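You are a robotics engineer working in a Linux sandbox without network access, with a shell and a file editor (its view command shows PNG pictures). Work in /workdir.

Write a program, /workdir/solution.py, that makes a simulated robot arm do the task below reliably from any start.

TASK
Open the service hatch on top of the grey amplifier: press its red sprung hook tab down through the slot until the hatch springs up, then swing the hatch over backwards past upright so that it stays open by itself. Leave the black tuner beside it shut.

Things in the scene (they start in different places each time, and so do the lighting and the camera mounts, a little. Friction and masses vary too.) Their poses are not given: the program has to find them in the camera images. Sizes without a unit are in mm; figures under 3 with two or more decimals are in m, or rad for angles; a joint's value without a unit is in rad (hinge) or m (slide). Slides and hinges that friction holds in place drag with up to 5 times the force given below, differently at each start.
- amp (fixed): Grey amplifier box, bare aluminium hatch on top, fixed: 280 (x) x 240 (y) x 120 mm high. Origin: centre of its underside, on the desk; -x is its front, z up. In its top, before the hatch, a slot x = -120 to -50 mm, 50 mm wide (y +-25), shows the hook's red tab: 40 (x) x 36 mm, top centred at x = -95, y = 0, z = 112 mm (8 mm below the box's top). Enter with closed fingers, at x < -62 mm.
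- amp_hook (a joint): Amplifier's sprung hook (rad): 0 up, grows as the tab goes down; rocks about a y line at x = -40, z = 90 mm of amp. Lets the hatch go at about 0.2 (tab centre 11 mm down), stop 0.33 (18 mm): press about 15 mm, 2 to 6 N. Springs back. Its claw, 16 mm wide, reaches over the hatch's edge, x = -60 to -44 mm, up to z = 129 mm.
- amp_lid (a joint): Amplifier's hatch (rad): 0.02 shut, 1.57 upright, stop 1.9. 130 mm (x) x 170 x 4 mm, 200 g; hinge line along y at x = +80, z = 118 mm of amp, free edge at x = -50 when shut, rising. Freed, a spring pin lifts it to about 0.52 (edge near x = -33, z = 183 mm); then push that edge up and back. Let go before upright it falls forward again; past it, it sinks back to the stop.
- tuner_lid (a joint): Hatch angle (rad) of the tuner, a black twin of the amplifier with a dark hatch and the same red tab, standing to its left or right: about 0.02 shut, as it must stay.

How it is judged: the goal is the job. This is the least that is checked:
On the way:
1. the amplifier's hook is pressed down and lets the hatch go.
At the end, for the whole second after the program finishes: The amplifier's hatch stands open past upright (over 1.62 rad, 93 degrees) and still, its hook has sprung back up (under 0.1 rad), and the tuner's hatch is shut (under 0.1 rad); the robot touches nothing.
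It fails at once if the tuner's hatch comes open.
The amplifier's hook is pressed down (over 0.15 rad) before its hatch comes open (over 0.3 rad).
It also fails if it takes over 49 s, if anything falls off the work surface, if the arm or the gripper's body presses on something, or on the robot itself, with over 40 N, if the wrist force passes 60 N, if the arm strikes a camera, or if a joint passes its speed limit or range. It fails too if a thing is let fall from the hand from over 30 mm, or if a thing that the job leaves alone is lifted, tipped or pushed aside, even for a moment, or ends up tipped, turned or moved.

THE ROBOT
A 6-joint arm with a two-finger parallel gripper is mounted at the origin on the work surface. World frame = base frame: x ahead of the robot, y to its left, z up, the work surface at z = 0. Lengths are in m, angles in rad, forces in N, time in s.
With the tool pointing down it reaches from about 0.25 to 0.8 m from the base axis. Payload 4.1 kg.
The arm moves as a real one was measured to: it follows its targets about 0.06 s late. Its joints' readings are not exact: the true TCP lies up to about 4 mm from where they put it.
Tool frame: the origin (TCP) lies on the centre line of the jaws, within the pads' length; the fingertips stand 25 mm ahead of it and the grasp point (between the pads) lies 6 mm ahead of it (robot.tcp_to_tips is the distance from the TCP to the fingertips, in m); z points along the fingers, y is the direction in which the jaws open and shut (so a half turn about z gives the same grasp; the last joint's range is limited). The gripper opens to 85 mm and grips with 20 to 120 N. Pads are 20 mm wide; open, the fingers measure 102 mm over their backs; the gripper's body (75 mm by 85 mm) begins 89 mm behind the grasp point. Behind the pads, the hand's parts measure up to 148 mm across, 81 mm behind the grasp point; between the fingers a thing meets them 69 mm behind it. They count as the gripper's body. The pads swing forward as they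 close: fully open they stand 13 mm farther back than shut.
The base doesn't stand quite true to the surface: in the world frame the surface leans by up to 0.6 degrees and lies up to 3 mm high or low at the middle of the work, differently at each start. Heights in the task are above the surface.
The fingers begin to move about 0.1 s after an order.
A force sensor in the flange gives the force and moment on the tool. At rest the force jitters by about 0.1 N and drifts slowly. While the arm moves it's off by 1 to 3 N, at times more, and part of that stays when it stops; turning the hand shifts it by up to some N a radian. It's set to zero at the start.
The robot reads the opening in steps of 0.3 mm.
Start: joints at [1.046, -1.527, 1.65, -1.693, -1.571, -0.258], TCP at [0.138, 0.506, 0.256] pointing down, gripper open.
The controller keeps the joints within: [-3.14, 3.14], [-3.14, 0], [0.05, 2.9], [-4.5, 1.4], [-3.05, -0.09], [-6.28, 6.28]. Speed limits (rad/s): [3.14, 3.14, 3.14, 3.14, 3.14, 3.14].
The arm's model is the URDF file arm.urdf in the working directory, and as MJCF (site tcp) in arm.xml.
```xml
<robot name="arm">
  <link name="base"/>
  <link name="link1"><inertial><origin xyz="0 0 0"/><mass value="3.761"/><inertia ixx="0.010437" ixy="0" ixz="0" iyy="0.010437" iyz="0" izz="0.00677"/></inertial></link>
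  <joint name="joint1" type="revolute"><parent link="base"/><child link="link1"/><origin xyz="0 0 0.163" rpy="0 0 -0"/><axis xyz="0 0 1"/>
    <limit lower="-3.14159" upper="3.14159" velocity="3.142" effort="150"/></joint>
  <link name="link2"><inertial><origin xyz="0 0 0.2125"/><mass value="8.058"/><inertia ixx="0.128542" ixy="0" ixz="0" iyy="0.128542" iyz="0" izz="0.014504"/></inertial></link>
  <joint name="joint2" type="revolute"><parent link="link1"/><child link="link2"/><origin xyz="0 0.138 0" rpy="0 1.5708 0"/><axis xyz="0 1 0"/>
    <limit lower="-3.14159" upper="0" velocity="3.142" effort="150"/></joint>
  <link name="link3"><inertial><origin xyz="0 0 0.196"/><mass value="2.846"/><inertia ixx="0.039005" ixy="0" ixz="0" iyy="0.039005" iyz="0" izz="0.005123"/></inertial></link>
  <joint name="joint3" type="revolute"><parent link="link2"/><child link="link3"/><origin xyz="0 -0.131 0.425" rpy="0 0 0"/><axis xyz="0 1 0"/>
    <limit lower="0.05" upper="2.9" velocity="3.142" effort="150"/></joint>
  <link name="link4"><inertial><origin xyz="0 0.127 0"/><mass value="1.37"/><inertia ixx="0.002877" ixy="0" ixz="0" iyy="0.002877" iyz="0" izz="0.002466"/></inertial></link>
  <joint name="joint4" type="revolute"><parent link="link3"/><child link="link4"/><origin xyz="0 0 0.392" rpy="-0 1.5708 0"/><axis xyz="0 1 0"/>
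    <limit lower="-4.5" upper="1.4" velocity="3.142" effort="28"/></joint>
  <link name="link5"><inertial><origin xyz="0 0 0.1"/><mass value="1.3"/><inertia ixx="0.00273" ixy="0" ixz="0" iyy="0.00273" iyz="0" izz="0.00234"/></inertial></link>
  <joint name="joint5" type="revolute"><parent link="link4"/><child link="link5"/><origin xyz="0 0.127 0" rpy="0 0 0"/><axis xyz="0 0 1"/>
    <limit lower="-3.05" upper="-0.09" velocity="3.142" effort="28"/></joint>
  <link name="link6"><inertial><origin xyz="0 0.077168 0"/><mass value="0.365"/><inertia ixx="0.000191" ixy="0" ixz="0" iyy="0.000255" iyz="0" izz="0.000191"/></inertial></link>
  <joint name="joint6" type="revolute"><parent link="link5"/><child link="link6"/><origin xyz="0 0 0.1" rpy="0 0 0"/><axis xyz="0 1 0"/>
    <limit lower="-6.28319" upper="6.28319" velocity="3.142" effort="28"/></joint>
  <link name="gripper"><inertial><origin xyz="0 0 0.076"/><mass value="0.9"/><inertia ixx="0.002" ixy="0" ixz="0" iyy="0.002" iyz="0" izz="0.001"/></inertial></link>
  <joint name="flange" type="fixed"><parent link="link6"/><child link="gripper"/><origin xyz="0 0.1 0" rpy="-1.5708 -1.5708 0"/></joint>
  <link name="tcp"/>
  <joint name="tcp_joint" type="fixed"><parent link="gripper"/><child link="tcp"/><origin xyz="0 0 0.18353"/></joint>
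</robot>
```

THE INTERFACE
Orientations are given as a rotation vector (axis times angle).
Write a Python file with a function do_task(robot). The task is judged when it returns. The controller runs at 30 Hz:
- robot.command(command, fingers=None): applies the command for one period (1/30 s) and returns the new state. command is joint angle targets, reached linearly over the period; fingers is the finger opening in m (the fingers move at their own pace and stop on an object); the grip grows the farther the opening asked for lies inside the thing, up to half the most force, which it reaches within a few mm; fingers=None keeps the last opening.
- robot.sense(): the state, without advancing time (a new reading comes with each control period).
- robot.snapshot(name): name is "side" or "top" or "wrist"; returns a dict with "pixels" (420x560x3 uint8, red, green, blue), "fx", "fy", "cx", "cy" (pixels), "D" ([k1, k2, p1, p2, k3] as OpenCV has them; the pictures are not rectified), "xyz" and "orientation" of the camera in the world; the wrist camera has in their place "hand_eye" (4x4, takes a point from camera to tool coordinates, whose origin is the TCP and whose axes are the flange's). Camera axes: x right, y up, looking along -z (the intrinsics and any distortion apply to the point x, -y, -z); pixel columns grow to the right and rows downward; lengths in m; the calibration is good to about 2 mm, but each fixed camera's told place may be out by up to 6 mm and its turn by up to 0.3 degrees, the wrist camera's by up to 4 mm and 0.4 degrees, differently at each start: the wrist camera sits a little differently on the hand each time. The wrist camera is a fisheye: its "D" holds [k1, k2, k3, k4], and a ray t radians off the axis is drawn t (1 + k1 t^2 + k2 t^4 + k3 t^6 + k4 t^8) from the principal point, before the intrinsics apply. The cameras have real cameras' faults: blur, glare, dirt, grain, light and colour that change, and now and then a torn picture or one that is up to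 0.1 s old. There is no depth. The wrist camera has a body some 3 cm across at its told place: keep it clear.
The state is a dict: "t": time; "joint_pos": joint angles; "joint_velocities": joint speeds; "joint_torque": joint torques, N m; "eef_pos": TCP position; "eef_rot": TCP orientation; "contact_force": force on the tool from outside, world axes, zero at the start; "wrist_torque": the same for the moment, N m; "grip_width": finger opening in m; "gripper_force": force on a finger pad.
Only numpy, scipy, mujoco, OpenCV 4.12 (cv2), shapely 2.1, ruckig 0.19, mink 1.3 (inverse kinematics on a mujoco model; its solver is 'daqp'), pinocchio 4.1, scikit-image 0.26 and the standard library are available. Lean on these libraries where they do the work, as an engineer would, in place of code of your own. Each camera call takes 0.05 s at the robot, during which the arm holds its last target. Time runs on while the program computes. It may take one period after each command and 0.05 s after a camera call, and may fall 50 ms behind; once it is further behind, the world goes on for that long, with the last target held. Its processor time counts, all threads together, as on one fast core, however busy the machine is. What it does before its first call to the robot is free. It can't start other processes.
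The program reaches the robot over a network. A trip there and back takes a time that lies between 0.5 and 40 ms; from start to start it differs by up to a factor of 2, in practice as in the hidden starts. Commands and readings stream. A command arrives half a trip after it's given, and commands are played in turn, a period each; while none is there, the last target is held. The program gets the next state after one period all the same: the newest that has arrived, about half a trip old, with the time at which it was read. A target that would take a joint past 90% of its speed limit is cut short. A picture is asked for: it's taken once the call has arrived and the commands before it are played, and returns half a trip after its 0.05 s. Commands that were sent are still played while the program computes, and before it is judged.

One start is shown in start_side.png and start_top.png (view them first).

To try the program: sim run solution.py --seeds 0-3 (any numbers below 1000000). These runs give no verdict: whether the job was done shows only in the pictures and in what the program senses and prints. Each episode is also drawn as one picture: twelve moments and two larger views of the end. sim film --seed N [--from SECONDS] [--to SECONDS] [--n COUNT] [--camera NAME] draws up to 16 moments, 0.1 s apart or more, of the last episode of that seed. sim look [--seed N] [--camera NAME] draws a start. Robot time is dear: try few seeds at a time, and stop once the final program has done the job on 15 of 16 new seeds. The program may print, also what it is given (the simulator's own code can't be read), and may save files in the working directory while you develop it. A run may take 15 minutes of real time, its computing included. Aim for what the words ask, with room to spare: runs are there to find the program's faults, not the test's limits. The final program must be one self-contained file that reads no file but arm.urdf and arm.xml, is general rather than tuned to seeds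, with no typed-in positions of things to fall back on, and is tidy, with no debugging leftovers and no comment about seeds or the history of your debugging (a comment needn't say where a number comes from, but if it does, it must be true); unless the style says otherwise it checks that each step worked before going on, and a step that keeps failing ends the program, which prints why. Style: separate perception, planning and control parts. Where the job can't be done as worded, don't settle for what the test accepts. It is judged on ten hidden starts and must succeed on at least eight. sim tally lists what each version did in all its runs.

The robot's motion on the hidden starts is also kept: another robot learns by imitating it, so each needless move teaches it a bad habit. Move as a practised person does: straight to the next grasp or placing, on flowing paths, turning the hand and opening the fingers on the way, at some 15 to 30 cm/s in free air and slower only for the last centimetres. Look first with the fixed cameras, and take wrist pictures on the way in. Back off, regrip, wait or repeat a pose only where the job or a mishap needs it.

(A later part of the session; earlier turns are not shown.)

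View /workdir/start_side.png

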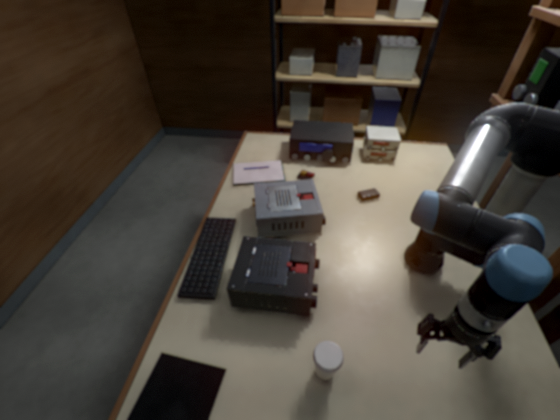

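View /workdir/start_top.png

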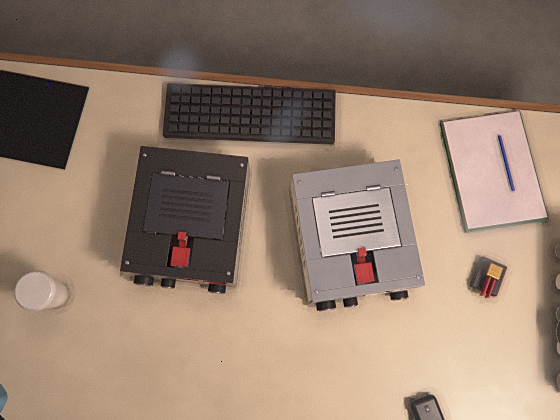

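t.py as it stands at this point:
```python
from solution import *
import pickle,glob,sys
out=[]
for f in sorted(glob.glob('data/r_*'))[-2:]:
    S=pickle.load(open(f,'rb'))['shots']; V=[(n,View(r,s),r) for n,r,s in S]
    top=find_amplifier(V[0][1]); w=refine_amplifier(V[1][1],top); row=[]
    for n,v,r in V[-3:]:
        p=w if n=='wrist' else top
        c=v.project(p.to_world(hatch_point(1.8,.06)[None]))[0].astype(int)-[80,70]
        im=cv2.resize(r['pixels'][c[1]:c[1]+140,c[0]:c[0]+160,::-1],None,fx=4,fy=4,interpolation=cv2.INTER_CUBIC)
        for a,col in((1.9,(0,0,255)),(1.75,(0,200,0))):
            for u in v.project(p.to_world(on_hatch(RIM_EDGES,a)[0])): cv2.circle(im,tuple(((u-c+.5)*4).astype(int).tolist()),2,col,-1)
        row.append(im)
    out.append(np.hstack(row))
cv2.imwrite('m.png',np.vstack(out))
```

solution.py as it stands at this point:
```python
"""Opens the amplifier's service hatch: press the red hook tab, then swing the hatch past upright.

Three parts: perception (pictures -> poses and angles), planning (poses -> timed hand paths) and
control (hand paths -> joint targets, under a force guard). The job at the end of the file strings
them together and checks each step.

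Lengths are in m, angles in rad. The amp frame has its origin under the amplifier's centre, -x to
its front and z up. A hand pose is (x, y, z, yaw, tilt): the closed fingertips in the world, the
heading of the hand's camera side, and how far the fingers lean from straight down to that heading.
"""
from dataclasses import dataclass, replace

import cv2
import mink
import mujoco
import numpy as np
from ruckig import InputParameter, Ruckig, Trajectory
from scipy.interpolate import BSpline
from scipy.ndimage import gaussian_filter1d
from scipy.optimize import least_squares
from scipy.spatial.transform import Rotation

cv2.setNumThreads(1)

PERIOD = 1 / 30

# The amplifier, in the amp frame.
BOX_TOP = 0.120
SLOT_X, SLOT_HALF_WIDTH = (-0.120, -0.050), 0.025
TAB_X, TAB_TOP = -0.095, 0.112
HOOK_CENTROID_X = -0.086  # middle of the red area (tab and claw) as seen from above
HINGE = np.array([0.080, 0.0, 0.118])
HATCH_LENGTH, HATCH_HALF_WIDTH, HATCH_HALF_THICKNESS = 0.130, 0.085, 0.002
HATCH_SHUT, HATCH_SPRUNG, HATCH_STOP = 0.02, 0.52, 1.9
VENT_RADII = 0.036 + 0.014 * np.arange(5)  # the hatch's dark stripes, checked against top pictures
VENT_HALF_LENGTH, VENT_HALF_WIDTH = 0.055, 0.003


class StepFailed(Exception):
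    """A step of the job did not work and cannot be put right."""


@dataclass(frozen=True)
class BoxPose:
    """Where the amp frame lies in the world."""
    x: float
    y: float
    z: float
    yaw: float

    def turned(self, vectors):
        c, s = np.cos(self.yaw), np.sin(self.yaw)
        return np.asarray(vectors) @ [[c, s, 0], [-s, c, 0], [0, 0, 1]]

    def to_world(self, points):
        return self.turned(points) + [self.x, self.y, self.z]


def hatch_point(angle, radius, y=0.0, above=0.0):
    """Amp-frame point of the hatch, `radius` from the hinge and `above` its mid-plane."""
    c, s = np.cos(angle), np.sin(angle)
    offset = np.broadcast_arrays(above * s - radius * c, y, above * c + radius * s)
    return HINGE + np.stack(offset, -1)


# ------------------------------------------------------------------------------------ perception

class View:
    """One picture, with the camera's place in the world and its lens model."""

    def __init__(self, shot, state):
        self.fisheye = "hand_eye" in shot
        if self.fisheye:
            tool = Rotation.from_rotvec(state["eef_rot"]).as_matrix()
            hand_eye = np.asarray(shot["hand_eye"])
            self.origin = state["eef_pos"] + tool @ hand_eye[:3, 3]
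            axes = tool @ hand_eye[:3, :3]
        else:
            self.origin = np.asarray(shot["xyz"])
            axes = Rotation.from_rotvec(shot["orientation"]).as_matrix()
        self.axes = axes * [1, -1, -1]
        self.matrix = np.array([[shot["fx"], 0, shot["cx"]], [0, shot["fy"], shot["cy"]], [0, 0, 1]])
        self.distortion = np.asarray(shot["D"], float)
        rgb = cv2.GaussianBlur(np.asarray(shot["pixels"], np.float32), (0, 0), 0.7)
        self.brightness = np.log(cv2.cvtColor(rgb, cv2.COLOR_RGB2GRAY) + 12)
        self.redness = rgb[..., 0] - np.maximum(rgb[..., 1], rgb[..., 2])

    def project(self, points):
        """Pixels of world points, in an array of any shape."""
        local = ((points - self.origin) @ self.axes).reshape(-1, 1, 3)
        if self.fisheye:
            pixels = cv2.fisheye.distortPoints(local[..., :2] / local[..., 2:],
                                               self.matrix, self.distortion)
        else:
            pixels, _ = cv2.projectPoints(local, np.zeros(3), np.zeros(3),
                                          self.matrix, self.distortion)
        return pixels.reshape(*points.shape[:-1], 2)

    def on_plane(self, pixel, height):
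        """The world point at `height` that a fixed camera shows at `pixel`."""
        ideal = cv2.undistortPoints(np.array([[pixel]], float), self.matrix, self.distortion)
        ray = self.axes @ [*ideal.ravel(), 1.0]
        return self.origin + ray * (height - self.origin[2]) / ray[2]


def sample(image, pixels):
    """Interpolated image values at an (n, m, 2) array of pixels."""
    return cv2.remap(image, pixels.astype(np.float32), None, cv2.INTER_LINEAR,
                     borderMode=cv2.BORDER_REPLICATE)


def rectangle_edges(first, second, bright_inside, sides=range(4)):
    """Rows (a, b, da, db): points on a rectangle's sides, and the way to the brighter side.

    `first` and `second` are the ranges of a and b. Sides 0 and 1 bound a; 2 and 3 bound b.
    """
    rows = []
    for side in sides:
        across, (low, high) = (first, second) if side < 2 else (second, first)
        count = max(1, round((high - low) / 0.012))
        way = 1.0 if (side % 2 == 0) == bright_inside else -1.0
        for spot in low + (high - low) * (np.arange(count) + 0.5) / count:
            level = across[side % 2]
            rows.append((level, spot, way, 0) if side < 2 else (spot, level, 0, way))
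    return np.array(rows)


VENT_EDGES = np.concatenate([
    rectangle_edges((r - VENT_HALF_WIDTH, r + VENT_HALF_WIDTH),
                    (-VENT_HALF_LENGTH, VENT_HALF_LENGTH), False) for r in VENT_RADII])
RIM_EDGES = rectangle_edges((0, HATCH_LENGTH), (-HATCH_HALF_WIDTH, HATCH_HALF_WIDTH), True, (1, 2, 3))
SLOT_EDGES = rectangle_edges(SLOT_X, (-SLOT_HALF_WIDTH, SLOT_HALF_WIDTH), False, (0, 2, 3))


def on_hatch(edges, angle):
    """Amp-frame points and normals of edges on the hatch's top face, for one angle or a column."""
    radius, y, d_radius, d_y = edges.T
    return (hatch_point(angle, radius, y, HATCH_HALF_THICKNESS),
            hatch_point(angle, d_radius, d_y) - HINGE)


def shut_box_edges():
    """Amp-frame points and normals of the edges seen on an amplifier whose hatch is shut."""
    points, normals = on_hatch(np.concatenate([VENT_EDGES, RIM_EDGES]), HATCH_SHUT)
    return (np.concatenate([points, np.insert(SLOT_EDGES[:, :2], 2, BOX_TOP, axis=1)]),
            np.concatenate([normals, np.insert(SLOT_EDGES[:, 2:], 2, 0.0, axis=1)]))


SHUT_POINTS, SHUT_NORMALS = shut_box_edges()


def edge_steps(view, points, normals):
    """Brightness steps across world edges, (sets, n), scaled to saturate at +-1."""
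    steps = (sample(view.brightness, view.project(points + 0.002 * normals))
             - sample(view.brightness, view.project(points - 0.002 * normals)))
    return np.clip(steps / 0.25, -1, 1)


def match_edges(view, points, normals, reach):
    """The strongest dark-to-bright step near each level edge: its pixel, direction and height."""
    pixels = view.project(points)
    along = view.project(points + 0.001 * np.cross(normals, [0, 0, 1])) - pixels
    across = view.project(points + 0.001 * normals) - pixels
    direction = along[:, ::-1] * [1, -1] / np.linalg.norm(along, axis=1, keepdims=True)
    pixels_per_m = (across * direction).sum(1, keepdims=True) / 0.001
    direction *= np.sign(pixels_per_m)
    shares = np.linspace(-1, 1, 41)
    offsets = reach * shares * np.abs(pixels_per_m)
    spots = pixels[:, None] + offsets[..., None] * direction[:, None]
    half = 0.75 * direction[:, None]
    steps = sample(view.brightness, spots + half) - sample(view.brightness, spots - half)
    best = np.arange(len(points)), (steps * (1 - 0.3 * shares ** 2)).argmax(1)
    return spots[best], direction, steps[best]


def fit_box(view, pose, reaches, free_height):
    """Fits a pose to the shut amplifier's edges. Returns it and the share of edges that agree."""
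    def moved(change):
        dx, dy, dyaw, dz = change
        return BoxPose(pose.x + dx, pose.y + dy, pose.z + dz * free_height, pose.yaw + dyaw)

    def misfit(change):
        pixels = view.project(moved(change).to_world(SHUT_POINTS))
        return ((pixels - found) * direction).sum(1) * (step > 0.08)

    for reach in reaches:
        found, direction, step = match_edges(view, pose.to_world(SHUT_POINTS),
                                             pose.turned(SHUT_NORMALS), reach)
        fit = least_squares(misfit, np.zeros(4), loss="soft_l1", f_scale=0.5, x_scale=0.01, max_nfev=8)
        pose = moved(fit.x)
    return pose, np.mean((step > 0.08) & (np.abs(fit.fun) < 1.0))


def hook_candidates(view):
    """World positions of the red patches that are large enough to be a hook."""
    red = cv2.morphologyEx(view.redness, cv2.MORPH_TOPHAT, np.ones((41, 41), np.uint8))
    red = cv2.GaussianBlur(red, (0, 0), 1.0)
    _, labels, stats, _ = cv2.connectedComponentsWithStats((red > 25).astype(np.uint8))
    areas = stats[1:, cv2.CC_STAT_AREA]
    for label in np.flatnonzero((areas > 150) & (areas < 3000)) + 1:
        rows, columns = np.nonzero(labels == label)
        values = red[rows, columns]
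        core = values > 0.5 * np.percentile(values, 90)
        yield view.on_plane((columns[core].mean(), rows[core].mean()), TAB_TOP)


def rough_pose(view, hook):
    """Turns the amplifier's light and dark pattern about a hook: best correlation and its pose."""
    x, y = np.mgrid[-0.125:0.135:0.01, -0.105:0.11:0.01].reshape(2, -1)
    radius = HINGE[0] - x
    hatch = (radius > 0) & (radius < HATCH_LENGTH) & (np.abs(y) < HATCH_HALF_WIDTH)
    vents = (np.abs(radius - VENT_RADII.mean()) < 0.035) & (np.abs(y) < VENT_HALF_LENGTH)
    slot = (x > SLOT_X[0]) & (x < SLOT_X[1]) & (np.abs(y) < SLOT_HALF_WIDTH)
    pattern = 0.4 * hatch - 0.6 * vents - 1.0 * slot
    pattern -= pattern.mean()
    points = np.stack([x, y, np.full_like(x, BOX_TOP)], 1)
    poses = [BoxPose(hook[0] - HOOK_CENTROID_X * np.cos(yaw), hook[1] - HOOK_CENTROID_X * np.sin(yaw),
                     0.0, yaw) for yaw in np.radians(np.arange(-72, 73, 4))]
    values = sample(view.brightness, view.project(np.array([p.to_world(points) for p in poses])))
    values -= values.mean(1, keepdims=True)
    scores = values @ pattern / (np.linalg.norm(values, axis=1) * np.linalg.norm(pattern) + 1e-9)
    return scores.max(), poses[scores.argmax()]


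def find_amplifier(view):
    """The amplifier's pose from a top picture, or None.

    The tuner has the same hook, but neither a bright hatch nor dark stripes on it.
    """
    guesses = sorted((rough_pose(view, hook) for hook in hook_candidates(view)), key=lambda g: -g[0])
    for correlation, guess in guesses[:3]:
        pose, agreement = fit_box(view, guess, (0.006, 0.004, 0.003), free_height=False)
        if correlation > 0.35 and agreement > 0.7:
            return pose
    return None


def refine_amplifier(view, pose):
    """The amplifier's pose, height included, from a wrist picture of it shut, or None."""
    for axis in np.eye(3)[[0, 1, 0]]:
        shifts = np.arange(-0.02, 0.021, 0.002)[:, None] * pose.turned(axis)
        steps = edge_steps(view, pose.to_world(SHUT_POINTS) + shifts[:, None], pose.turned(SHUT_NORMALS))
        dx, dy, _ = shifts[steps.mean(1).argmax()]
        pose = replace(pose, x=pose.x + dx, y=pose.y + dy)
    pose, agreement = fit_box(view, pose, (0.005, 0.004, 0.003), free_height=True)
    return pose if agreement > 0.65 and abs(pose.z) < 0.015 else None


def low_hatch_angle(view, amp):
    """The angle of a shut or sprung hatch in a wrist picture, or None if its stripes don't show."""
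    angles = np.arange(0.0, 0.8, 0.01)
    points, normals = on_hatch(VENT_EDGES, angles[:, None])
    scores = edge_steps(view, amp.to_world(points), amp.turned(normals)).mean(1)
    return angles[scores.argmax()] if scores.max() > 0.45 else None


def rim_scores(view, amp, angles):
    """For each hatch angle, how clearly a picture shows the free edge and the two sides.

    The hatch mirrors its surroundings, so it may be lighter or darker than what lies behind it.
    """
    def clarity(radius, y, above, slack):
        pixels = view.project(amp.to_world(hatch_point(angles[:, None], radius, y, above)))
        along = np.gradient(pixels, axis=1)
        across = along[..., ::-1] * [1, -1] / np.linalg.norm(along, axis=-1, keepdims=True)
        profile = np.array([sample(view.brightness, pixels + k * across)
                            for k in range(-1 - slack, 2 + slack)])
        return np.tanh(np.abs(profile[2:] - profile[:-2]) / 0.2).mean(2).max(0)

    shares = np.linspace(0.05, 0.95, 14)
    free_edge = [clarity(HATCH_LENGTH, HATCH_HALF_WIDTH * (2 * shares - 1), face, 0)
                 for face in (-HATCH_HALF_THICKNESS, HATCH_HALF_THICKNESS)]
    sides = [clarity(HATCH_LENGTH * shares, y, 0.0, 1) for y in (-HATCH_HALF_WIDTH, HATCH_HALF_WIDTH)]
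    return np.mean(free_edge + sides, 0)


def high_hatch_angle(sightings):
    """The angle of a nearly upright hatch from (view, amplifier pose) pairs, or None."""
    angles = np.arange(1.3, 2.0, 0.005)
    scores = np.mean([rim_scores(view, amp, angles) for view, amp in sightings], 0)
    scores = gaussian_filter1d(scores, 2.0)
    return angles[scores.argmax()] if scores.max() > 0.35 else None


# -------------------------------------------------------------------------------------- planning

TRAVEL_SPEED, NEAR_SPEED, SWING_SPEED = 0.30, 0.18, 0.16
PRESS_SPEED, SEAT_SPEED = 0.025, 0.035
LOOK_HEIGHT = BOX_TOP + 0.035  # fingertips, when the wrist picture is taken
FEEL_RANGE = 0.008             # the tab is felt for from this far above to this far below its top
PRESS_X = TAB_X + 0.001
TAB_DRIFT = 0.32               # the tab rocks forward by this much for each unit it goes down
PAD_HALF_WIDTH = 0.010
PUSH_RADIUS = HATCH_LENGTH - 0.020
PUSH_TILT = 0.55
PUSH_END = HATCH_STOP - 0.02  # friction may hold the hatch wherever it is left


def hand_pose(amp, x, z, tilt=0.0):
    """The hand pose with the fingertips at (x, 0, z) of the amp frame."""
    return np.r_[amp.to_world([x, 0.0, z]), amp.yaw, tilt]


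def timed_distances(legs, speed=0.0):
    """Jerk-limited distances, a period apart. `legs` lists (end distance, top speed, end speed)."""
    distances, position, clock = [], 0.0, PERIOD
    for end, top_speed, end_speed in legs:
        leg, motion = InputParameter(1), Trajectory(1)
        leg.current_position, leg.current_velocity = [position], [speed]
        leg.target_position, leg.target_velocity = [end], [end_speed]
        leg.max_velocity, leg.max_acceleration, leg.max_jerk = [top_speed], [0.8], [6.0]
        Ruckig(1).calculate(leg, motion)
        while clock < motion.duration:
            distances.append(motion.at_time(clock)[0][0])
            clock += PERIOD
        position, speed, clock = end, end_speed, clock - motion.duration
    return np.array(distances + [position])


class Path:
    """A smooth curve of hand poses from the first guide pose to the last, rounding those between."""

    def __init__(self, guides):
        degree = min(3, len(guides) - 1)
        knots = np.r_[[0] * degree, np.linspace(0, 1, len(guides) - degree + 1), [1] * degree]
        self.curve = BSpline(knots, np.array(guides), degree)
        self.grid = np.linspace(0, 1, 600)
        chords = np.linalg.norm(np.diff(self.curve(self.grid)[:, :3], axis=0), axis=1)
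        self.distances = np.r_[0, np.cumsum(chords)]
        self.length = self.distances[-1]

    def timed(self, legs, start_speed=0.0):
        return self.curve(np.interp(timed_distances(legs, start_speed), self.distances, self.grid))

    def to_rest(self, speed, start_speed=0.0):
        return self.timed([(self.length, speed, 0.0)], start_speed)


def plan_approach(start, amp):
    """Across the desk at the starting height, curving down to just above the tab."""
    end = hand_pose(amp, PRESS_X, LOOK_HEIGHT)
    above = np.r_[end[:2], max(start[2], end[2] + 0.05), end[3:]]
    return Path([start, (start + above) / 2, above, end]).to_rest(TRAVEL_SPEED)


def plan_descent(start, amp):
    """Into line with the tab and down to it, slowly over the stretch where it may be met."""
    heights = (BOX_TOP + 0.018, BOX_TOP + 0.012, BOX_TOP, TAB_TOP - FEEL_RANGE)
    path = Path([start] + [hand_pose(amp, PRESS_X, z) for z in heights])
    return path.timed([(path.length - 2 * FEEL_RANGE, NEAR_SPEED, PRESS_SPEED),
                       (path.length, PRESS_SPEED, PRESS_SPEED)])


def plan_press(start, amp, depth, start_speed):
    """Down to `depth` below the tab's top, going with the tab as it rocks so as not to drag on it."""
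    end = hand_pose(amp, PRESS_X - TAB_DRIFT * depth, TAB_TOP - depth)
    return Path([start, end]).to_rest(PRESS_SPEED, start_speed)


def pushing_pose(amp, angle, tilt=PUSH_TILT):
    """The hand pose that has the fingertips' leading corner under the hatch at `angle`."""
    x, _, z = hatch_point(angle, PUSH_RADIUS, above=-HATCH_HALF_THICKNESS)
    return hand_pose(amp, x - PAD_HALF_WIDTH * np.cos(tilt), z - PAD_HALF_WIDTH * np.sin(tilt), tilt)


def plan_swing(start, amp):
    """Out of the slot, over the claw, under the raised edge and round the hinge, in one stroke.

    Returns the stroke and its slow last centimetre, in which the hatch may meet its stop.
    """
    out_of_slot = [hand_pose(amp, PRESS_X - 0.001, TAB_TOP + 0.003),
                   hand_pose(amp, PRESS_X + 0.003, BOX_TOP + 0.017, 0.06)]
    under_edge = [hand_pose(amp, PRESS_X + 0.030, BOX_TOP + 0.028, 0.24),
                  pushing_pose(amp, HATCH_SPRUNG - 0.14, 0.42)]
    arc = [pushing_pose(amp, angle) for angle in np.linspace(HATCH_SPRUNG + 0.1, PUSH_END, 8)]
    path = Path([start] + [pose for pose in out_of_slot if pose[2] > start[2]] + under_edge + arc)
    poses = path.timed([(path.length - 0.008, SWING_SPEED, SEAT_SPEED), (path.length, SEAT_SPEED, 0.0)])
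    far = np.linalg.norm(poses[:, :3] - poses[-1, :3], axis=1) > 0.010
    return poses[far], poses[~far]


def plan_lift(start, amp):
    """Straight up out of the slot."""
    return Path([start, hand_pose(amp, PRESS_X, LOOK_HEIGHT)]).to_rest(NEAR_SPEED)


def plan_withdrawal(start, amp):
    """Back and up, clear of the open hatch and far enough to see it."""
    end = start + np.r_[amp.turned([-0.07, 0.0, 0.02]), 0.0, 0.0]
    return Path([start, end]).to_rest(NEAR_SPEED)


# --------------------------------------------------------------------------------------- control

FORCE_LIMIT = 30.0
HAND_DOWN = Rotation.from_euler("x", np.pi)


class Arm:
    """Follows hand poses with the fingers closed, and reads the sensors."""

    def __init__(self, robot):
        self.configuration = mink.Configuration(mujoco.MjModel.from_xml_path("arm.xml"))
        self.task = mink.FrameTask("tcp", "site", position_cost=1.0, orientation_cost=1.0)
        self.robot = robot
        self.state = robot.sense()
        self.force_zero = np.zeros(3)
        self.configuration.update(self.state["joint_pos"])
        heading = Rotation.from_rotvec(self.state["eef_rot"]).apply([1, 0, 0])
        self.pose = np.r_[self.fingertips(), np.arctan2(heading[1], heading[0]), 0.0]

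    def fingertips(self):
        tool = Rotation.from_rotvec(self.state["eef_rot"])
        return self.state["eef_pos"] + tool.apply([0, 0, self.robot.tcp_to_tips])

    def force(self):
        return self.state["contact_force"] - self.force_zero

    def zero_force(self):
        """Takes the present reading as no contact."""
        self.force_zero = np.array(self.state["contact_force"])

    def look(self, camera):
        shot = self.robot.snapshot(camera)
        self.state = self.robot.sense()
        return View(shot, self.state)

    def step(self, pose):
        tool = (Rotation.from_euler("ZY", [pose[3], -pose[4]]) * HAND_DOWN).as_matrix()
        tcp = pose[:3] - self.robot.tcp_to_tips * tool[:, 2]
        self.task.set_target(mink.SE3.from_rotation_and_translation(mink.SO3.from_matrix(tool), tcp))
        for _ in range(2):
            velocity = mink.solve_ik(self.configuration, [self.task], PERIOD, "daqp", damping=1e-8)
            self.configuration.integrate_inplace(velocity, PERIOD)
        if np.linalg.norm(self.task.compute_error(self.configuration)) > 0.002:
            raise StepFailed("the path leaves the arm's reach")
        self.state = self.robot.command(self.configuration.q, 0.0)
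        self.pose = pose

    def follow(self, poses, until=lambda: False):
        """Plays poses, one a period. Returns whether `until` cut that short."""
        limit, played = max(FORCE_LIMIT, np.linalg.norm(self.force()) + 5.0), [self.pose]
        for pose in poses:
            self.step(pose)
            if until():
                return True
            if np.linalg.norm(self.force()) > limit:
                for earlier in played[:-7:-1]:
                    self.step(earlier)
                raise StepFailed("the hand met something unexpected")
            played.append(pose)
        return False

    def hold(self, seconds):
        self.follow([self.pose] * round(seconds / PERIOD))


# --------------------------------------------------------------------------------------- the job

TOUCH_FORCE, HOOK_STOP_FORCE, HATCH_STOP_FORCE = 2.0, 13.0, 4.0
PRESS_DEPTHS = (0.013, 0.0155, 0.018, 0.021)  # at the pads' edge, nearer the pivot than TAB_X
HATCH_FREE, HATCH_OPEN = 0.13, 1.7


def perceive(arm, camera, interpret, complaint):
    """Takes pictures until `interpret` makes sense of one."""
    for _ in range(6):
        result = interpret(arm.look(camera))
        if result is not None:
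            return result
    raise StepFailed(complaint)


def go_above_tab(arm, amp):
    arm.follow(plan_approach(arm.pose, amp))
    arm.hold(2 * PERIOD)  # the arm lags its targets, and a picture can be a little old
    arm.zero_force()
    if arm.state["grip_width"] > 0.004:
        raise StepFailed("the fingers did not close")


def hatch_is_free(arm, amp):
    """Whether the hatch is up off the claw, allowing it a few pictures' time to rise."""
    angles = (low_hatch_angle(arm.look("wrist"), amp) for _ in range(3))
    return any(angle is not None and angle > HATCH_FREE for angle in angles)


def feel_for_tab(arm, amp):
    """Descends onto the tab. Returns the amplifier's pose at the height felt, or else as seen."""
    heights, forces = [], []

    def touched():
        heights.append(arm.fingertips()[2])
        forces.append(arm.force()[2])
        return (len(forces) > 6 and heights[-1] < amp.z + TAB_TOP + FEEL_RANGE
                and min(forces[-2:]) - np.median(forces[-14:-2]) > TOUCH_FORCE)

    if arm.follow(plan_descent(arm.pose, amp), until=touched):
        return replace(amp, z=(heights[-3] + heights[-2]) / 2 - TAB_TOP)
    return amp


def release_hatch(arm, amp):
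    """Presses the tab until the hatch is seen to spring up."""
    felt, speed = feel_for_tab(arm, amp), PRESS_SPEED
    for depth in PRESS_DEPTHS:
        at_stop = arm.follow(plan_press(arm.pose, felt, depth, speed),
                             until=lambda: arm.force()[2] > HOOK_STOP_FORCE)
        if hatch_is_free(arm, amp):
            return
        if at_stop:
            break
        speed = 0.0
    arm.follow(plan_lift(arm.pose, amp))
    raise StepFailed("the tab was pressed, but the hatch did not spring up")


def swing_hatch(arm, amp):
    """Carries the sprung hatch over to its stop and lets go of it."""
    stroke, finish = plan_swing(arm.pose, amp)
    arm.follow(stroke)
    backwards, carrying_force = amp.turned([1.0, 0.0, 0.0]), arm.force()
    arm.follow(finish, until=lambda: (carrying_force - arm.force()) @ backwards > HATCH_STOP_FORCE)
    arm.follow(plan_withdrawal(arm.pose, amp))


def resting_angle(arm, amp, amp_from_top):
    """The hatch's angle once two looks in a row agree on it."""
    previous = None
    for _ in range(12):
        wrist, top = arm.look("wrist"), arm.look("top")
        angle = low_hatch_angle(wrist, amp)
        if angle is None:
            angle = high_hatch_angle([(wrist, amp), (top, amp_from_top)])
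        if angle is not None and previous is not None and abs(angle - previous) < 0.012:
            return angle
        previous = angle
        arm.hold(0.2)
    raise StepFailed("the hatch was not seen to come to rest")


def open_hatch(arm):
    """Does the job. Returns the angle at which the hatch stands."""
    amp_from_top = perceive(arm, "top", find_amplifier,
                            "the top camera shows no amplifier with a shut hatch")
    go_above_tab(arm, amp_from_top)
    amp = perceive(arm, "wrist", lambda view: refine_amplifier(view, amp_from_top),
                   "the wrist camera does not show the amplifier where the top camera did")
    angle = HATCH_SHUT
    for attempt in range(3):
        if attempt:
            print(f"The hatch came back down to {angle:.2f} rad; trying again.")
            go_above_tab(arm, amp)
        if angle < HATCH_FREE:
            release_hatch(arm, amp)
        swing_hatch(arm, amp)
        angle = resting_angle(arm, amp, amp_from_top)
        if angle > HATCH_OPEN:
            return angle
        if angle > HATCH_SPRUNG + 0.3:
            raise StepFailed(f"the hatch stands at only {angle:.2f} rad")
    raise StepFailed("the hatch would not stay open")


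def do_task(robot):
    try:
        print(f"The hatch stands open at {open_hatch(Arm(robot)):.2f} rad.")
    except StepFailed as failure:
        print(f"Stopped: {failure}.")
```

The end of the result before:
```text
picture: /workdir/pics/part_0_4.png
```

```bash
cd /workdir; sed -i 's/np.arange(1.3, 2.0, 0.005)/np.arange(1.4, 2.0, 0.005)/; s/= 2.0, 13.0, 4.0/= 2.0, 15.0, 4.0/' solution.py; python -m pyflakes solution.py 2>&1 | head; sed -n '/^# -* planning/,/^# -* the job/p' solution.py; sim run solution.py --seeds 100-103
```

View /workdir/pics/part_0_4.png

```text
# -------------------------------------------------------------------------------------- planning

TRAVEL_SPEED, NEAR_SPEED, SWING_SPEED = 0.30, 0.18, 0.16
PRESS_SPEED, SEAT_SPEED = 0.025, 0.035
LOOK_HEIGHT = BOX_TOP + 0.035  # fingertips, when the wrist picture is taken
FEEL_RANGE = 0.008             # the tab is felt for from this far above to this far below its top
PRESS_X = TAB_X + 0.001
TAB_DRIFT = 0.32               # the tab rocks forward by this much for each unit it goes down
PAD_HALF_WIDTH = 0.010
PUSH_RADIUS = HATCH_LENGTH - 0.020
PUSH_TILT = 0.55
PUSH_END = HATCH_STOP - 0.02  # friction may hold the hatch wherever it is left


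def hand_pose(amp, x, z, tilt=0.0):
    """The hand pose with the fingertips at (x, 0, z) of the amp frame."""
    return np.r_[amp.to_world([x, 0.0, z]), amp.yaw, tilt]


def timed_distances(legs, speed=0.0):
    """Jerk-limited distances, a period apart. `legs` lists (end distance, top speed, end speed)."""
    distances, position, clock = [], 0.0, PERIOD
    for end, top_speed, end_speed in legs:
        leg, motion = InputParameter(1), Trajectory(1)
        leg.current_position, leg.current_velocity = [position], [speed]
        leg.target_position, leg.target_velocity = [end], [end_speed]
        leg.max_velocity, leg.max_acceleration, leg.max_jerk = [top_speed], [0.8], [6.0]
        Ruckig(1).calculate(leg, motion)
        while clock < motion.duration:
            distances.append(motion.at_time(clock)[0][0])
            clock += PERIOD
        position, speed, clock = end, end_speed, clock - motion.duration
    return np.array(distances + [position])


class Path:
    """A smooth curve of hand poses from the first guide pose to the last, rounding those between."""

    def __init__(self, guides):
        degree = min(3, len(guides) - 1)
        knots = np.r_[[0] * degree, np.linspace(0, 1, len(guides) - degree + 1), [1] * degree]
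        self.curve = BSpline(knots, np.array(guides), degree)
        self.grid = np.linspace(0, 1, 600)
        chords = np.linalg.norm(np.diff(self.curve(self.grid)[:, :3], axis=0), axis=1)
        self.distances = np.r_[0, np.cumsum(chords)]
        self.length = self.distances[-1]

    def timed(self, legs, start_speed=0.0):
        return self.curve(np.interp(timed_distances(legs, start_speed), self.distances, self.grid))

    def to_rest(self, speed, start_speed=0.0):
        return self.timed([(self.length, speed, 0.0)], start_speed)


def plan_approach(start, amp):
    """Across the desk at the starting height, curving down to just above the tab."""
    end = hand_pose(amp, PRESS_X, LOOK_HEIGHT)
    above = np.r_[end[:2], max(start[2], end[2] + 0.05), end[3:]]
    return Path([start, (start + above) / 2, above, end]).to_rest(TRAVEL_SPEED)


def plan_descent(start, amp):
    """Into line with the tab and down to it, slowly over the stretch where it may be met."""
    heights = (BOX_TOP + 0.018, BOX_TOP + 0.012, BOX_TOP, TAB_TOP - FEEL_RANGE)
    path = Path([start] + [hand_pose(amp, PRESS_X, z) for z in heights])
    return path.timed([(path.length - 2 * FEEL_RANGE, NEAR_SPEED, PRESS_SPEED),
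                       (path.length, PRESS_SPEED, PRESS_SPEED)])


def plan_press(start, amp, depth, start_speed):
    """Down to `depth` below the tab's top, going with the tab as it rocks so as not to drag on it."""
    end = hand_pose(amp, PRESS_X - TAB_DRIFT * depth, TAB_TOP - depth)
    return Path([start, end]).to_rest(PRESS_SPEED, start_speed)


def pushing_pose(amp, angle, tilt=PUSH_TILT):
    """The hand pose that has the fingertips' leading corner under the hatch at `angle`."""
    x, _, z = hatch_point(angle, PUSH_RADIUS, above=-HATCH_HALF_THICKNESS)
    return hand_pose(amp, x - PAD_HALF_WIDTH * np.cos(tilt), z - PAD_HALF_WIDTH * np.sin(tilt), tilt)


def plan_swing(start, amp):
    """Out of the slot, over the claw, under the raised edge and round the hinge, in one stroke.

    Returns the stroke and its slow last centimetre, in which the hatch may meet its stop.
    """
    out_of_slot = [hand_pose(amp, PRESS_X - 0.001, TAB_TOP + 0.003),
                   hand_pose(amp, PRESS_X + 0.003, BOX_TOP + 0.017, 0.06)]
    under_edge = [hand_pose(amp, PRESS_X + 0.030, BOX_TOP + 0.028, 0.24),
                  pushing_pose(amp, HATCH_SPRUNG - 0.14, 0.42)]
    arc = [pushing_pose(amp, angle) for angle in np.linspace(HATCH_SPRUNG + 0.1, PUSH_END, 8)]
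    path = Path([start] + [pose for pose in out_of_slot if pose[2] > start[2]] + under_edge + arc)
    poses = path.timed([(path.length - 0.008, SWING_SPEED, SEAT_SPEED), (path.length, SEAT_SPEED, 0.0)])
    far = np.linalg.norm(poses[:, :3] - poses[-1, :3], axis=1) > 0.010
    return poses[far], poses[~far]


def plan_lift(start, amp):
    """Straight up out of the slot."""
    return Path([start, hand_pose(amp, PRESS_X, LOOK_HEIGHT)]).to_rest(NEAR_SPEED)


def plan_withdrawal(start, amp):
    """Back and up, clear of the open hatch and far enough to see it."""
    end = start + np.r_[amp.turned([-0.07, 0.0, 0.02]), 0.0, 0.0]
    return Path([start, end]).to_rest(NEAR_SPEED)


# --------------------------------------------------------------------------------------- control

FORCE_LIMIT = 30.0
HAND_DOWN = Rotation.from_euler("x", np.pi)


class Arm:
    """Follows hand poses with the fingers closed, and reads the sensors."""

    def __init__(self, robot):
        self.configuration = mink.Configuration(mujoco.MjModel.from_xml_path("arm.xml"))
        self.task = mink.FrameTask("tcp", "site", position_cost=1.0, orientation_cost=1.0)
        self.robot = robot
        self.state = robot.sense()
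        self.force_zero = np.zeros(3)
        self.configuration.update(self.state["joint_pos"])
        heading = Rotation.from_rotvec(self.state["eef_rot"]).apply([1, 0, 0])
        self.pose = np.r_[self.fingertips(), np.arctan2(heading[1], heading[0]), 0.0]

    def fingertips(self):
        tool = Rotation.from_rotvec(self.state["eef_rot"])
        return self.state["eef_pos"] + tool.apply([0, 0, self.robot.tcp_to_tips])

    def force(self):
        return self.state["contact_force"] - self.force_zero

    def zero_force(self):
        """Takes the present reading as no contact."""
        self.force_zero = np.array(self.state["contact_force"])

    def look(self, camera):
        shot = self.robot.snapshot(camera)
        self.state = self.robot.sense()
        return View(shot, self.state)

    def step(self, pose):
        tool = (Rotation.from_euler("ZY", [pose[3], -pose[4]]) * HAND_DOWN).as_matrix()
        tcp = pose[:3] - self.robot.tcp_to_tips * tool[:, 2]
        self.task.set_target(mink.SE3.from_rotation_and_translation(mink.SO3.from_matrix(tool), tcp))
        for _ in range(2):
            velocity = mink.solve_ik(self.configuration, [self.task], PERIOD, "daqp", damping=1e-8)
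            self.configuration.integrate_inplace(velocity, PERIOD)
        if np.linalg.norm(self.task.compute_error(self.configuration)) > 0.002:
            raise StepFailed("the path leaves the arm's reach")
        self.state = self.robot.command(self.configuration.q, 0.0)
        self.pose = pose

    def follow(self, poses, until=lambda: False):
        """Plays poses, one a period. Returns whether `until` cut that short."""
        limit, played = max(FORCE_LIMIT, np.linalg.norm(self.force()) + 5.0), [self.pose]
        for pose in poses:
            self.step(pose)
            if until():
                return True
            if np.linalg.norm(self.force()) > limit:
                for earlier in played[:-7:-1]:
                    self.step(earlier)
                raise StepFailed("the hand met something unexpected")
            played.append(pose)
        return False

    def hold(self, seconds):
        self.follow([self.pose] * round(seconds / PERIOD))


# --------------------------------------------------------------------------------------- the job
seed 100: ran (8.51 s, 0.07 s of it while the program computed)
  peaks (forces smoothed over 0.04 s; joint_speed as a share of its limit): {'wrist_N': 8.34, 'joint_speed': 0.37}
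  printed:
    The hatch stands open at 1.91 rad.
seed 101: ran (9.57 s, 0.09 s of it while the program computed)
  peaks (forces smoothed over 0.04 s; joint_speed as a share of its limit): {'wrist_N': 7.62, 'joint_speed': 0.31}
  printed:
    The hatch stands open at 1.87 rad.
seed 102: ran (8.13 s)
  peaks (forces smoothed over 0.04 s; joint_speed as a share of its limit): {'wrist_N': 10.76, 'joint_speed': 0.4}
  printed:
    The hatch stands open at 1.91 rad.
seed 103: ran (9.82 s, 0.05 s of it while the program computed)
  peaks (forces smoothed over 0.04 s; joint_speed as a share of its limit): {'wrist_N': 9.53, 'joint_speed': 0.3}
  printed:
    The hatch stands open at 1.90 rad.
seed 100 drawn, picture: /workdir/pics/film_20_100.png
seed 101 drawn, picture: /workdir/pics/film_20_101.png
seed 102 drawn, picture: /workdir/pics/film_20_102.png
seed 103 drawn, picture: /workdir/pics/film_20_103.png
4 run
```

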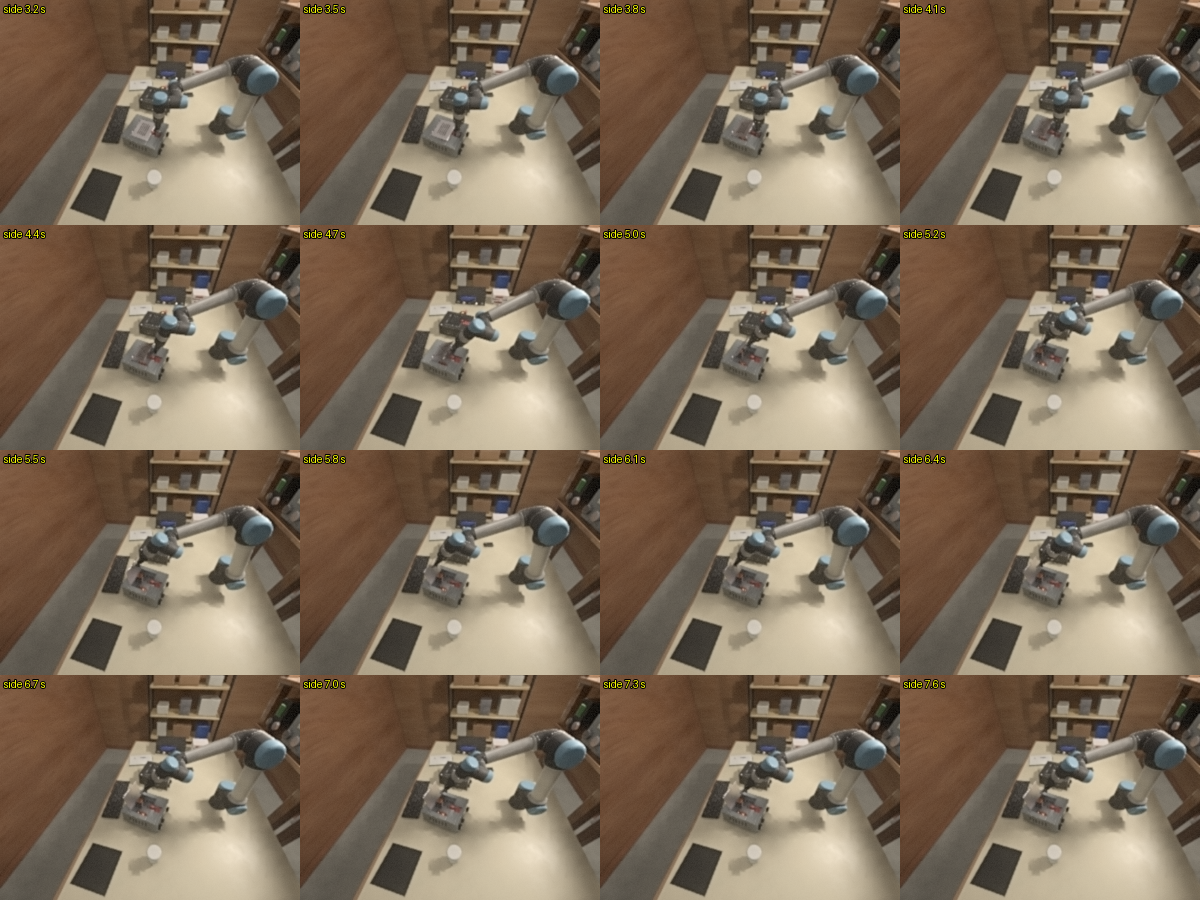

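```bash
cd /workdir; for r in 104-107 108-111 112-115; do sim run solution.py --seeds $r | grep -v drawn; done; python - <<'E'
import cv2,glob,numpy as np
I=[cv2.resize(cv2.imread(glob.glob(f'pics/film_*_{s}.png')[-1])[675:],(640,240),interpolation=cv2.INTER_AREA) for s in range(100,116)]
I+= [I[0]*0]*2
cv2.imwrite('m.png',np.vstack([np.hstack(I[i:i+3]) for i in range(0,18,3)]))
E
```

View /workdir/m.png

```bash
cd /workdir; cat > t.py <<'E'
from solution import *
import pickle,glob,itertools
s0=pickle.load(open(sorted(glob.glob('data/g_*'))[0],'rb'))['s']
class R:
    tcp_to_tips=.025
    def __init__(s): s.Q=[]
    def sense(s): return s0
    def command(s,q,f): s.Q.append(q.copy()); return s0
A=[];V=[]
for x,y,w in itertools.product((.46,.63),(-.29,-.14,.14,.29),(-.45,0,.45)):
    r=R();a=Arm(r);p=BoxPose(x,y,0,w)
    a.follow(plan_approach(a.pose,p));a.follow(plan_descent(a.pose,p)[:-10]);a.follow(plan_press(a.pose,p,.013,.025))
    a.follow(np.concatenate(plan_swing(a.pose,p)));a.follow(plan_withdrawal(a.pose,p))
    Q=np.array(r.Q);A.append(Q);V.append(abs(np.diff(Q,axis=0)).max()*30/3.14)
A=np.concatenate(A);print(A.min(0).round(2),A.max(0).round(2),np.round(V,2))
E
python t.py; sim tally
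```

```text
seed 104: ran (8.37 s)
  peaks (forces smoothed over 0.04 s; joint_speed as a share of its limit): {'wrist_N': 9.01, 'joint_speed': 0.38}
  printed:
    The hatch stands open at 1.91 rad.
seed 105: ran (8.38 s, 0.05 s of it while the program computed)
  peaks (forces smoothed over 0.04 s; joint_speed as a share of its limit): {'wrist_N': 11.2, 'joint_speed': 0.41}
  printed:
    The hatch stands open at 1.88 rad.
seed 106: ran (9.74 s)
  peaks (forces smoothed over 0.04 s; joint_speed as a share of its limit): {'wrist_N': 9.45, 'joint_speed': 0.32}
  printed:
    The hatch stands open at 1.89 rad.
seed 107: ran (8.47 s, 0.07 s of it while the program computed)
  peaks (forces smoothed over 0.04 s; joint_speed as a share of its limit): {'wrist_N': 10.08, 'joint_speed': 0.42}
  printed:
    The hatch stands open at 1.91 rad.
4 run
seed 108: ran (8.33 s)
  peaks (forces smoothed over 0.04 s; joint_speed as a share of its limit): {'wrist_N': 7.43, 'joint_speed': 0.41}
  printed:
    The hatch stands open at 1.90 rad.
seed 109: ran (9.7 s, 0.06 s of it while the program computed)
  peaks (forces smoothed over 0.04 s; joint_speed as a share of its limit): {'wrist_N': 10.78, 'joint_speed': 0.33}
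  printed:
    The hatch stands open at 1.88 rad.
seed 110: ran (9.54 s)
  peaks (forces smoothed over 0.04 s; joint_speed as a share of its limit): {'wrist_N': 8.71, 'joint_speed': 0.31}
  printed:
    The hatch stands open at 1.89 rad.
seed 111: ran (8.52 s, 0.05 s of it while the program computed)
  peaks (forces smoothed over 0.04 s; joint_speed as a share of its limit): {'wrist_N': 10.75, 'joint_speed': 0.42}
  printed:
    The hatch stands open at 1.87 rad.
4 run
seed 112: ran (8.63 s, 0.05 s of it while the program computed)
  peaks (forces smoothed over 0.04 s; joint_speed as a share of its limit): {'wrist_N': 9.25, 'joint_speed': 0.35}
  printed:
    The hatch stands open at 1.88 rad.
seed 113: ran (8.37 s)
  peaks (forces smoothed over 0.04 s; joint_speed as a share of its limit): {'wrist_N': 13.94, 'joint_speed': 0.42}
  printed:
    The hatch stands open at 1.89 rad.
seed 114: ran (9.6 s, 0.08 s of it while the program computed)
  peaks (forces smoothed over 0.04 s; joint_speed as a share of its limit): {'wrist_N': 9.1, 'joint_speed': 0.3}
  printed:
    The hatch stands open at 1.89 rad.
seed 115: ran (9.49 s, 0.06 s of it while the program computed)
  peaks (forces smoothed over 0.04 s; joint_speed as a share of its limit): {'wrist_N': 12.17, 'joint_speed': 0.34}
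  printed:
    The hatch stands open at 1.90 rad.
4 run
```

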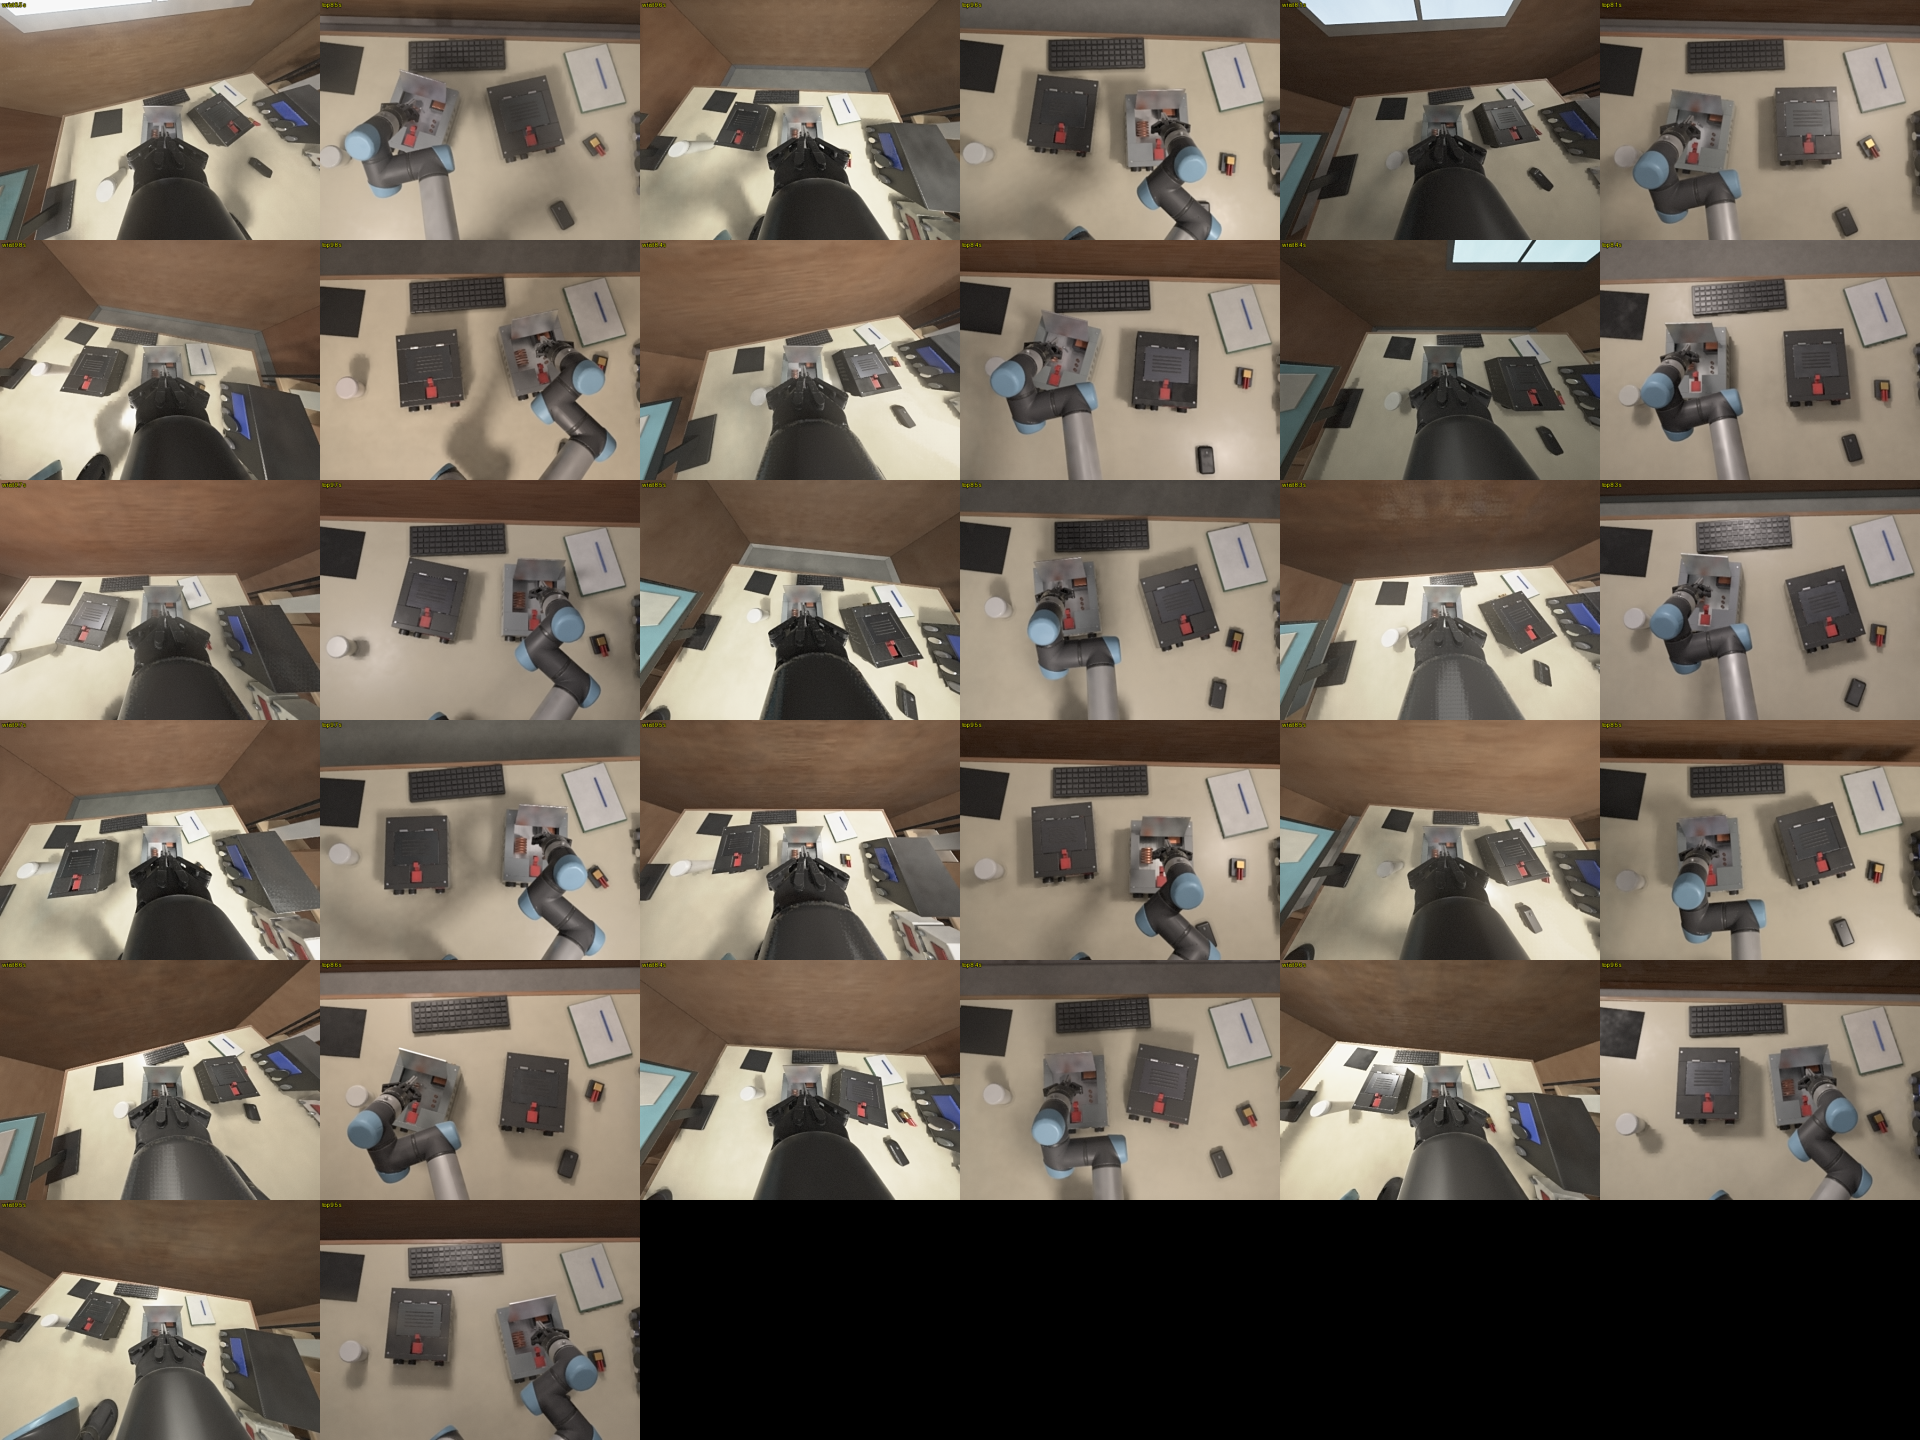

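```text
[-1.17 -2.21  1.42 -2.63 -2.04 -1.62] [ 1.05 -1.14  2.4  -1.49 -1.02  0.98] [0.37 0.38 0.38 0.4  0.34 0.34 0.34 0.41 0.32 0.37 0.39 0.41 0.42 0.32
 0.3  0.43 0.37 0.28 0.36 0.43 0.37 0.29 0.41 0.41]
version 1, grab.py: 6 runs, on seeds 0-5; peak wrist force 0 N, highest fall 0 mm, largest shift of a thing to be left alone 0 mm
version 2, dev.py: 2 runs, on seeds 0-1; peak wrist force 30 N, highest fall 0 mm, largest shift of a thing to be left alone 0 mm
version 3, dev.py: 2 runs, on seeds 0-1; peak wrist force 8 N, highest fall 0 mm, largest shift of a thing to be left alone 0 mm
version 4, dev.py: 4 runs, on seeds 0,2-4; peak wrist force 10 N, highest fall 0 mm, largest shift of a thing to be left alone 0 mm
version 5, dev.py: 2 runs, on seeds 1,5; peak wrist force 12 N, highest fall 0 mm, largest shift of a thing to be left alone 0 mm
version 6, solution.py as it stands: 16 runs, on seeds 100-115; peak wrist force 14 N, highest fall 0 mm, largest shift of a thing to be left alone 0 mm
```

```bash
cd /workdir; rm -rf p1.py p2.py p3.py t.py an.py ev.py dev.py fault.py wrap.py grab.py ortho.py m.png data __pycache__; ls; grep -n -i "print\|seed\|open(" solution.py; sim tally | tail -1
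```

```text
arm.urdf
arm.xml
pics
solution.py
start_side.png
start_top.png
552:            print(f"The hatch came back down to {angle:.2f} rad; trying again.")
567:        print(f"The hatch stands open at {open_hatch(Arm(robot)):.2f} rad.")
569:        print(f"Stopped: {failure}.")
version 6, solution.py as it stands: 16 runs, on seeds 100-115; peak wrist force 14 N, highest fall 0 mm, largest shift of a thing to be left alone 0 mm
```

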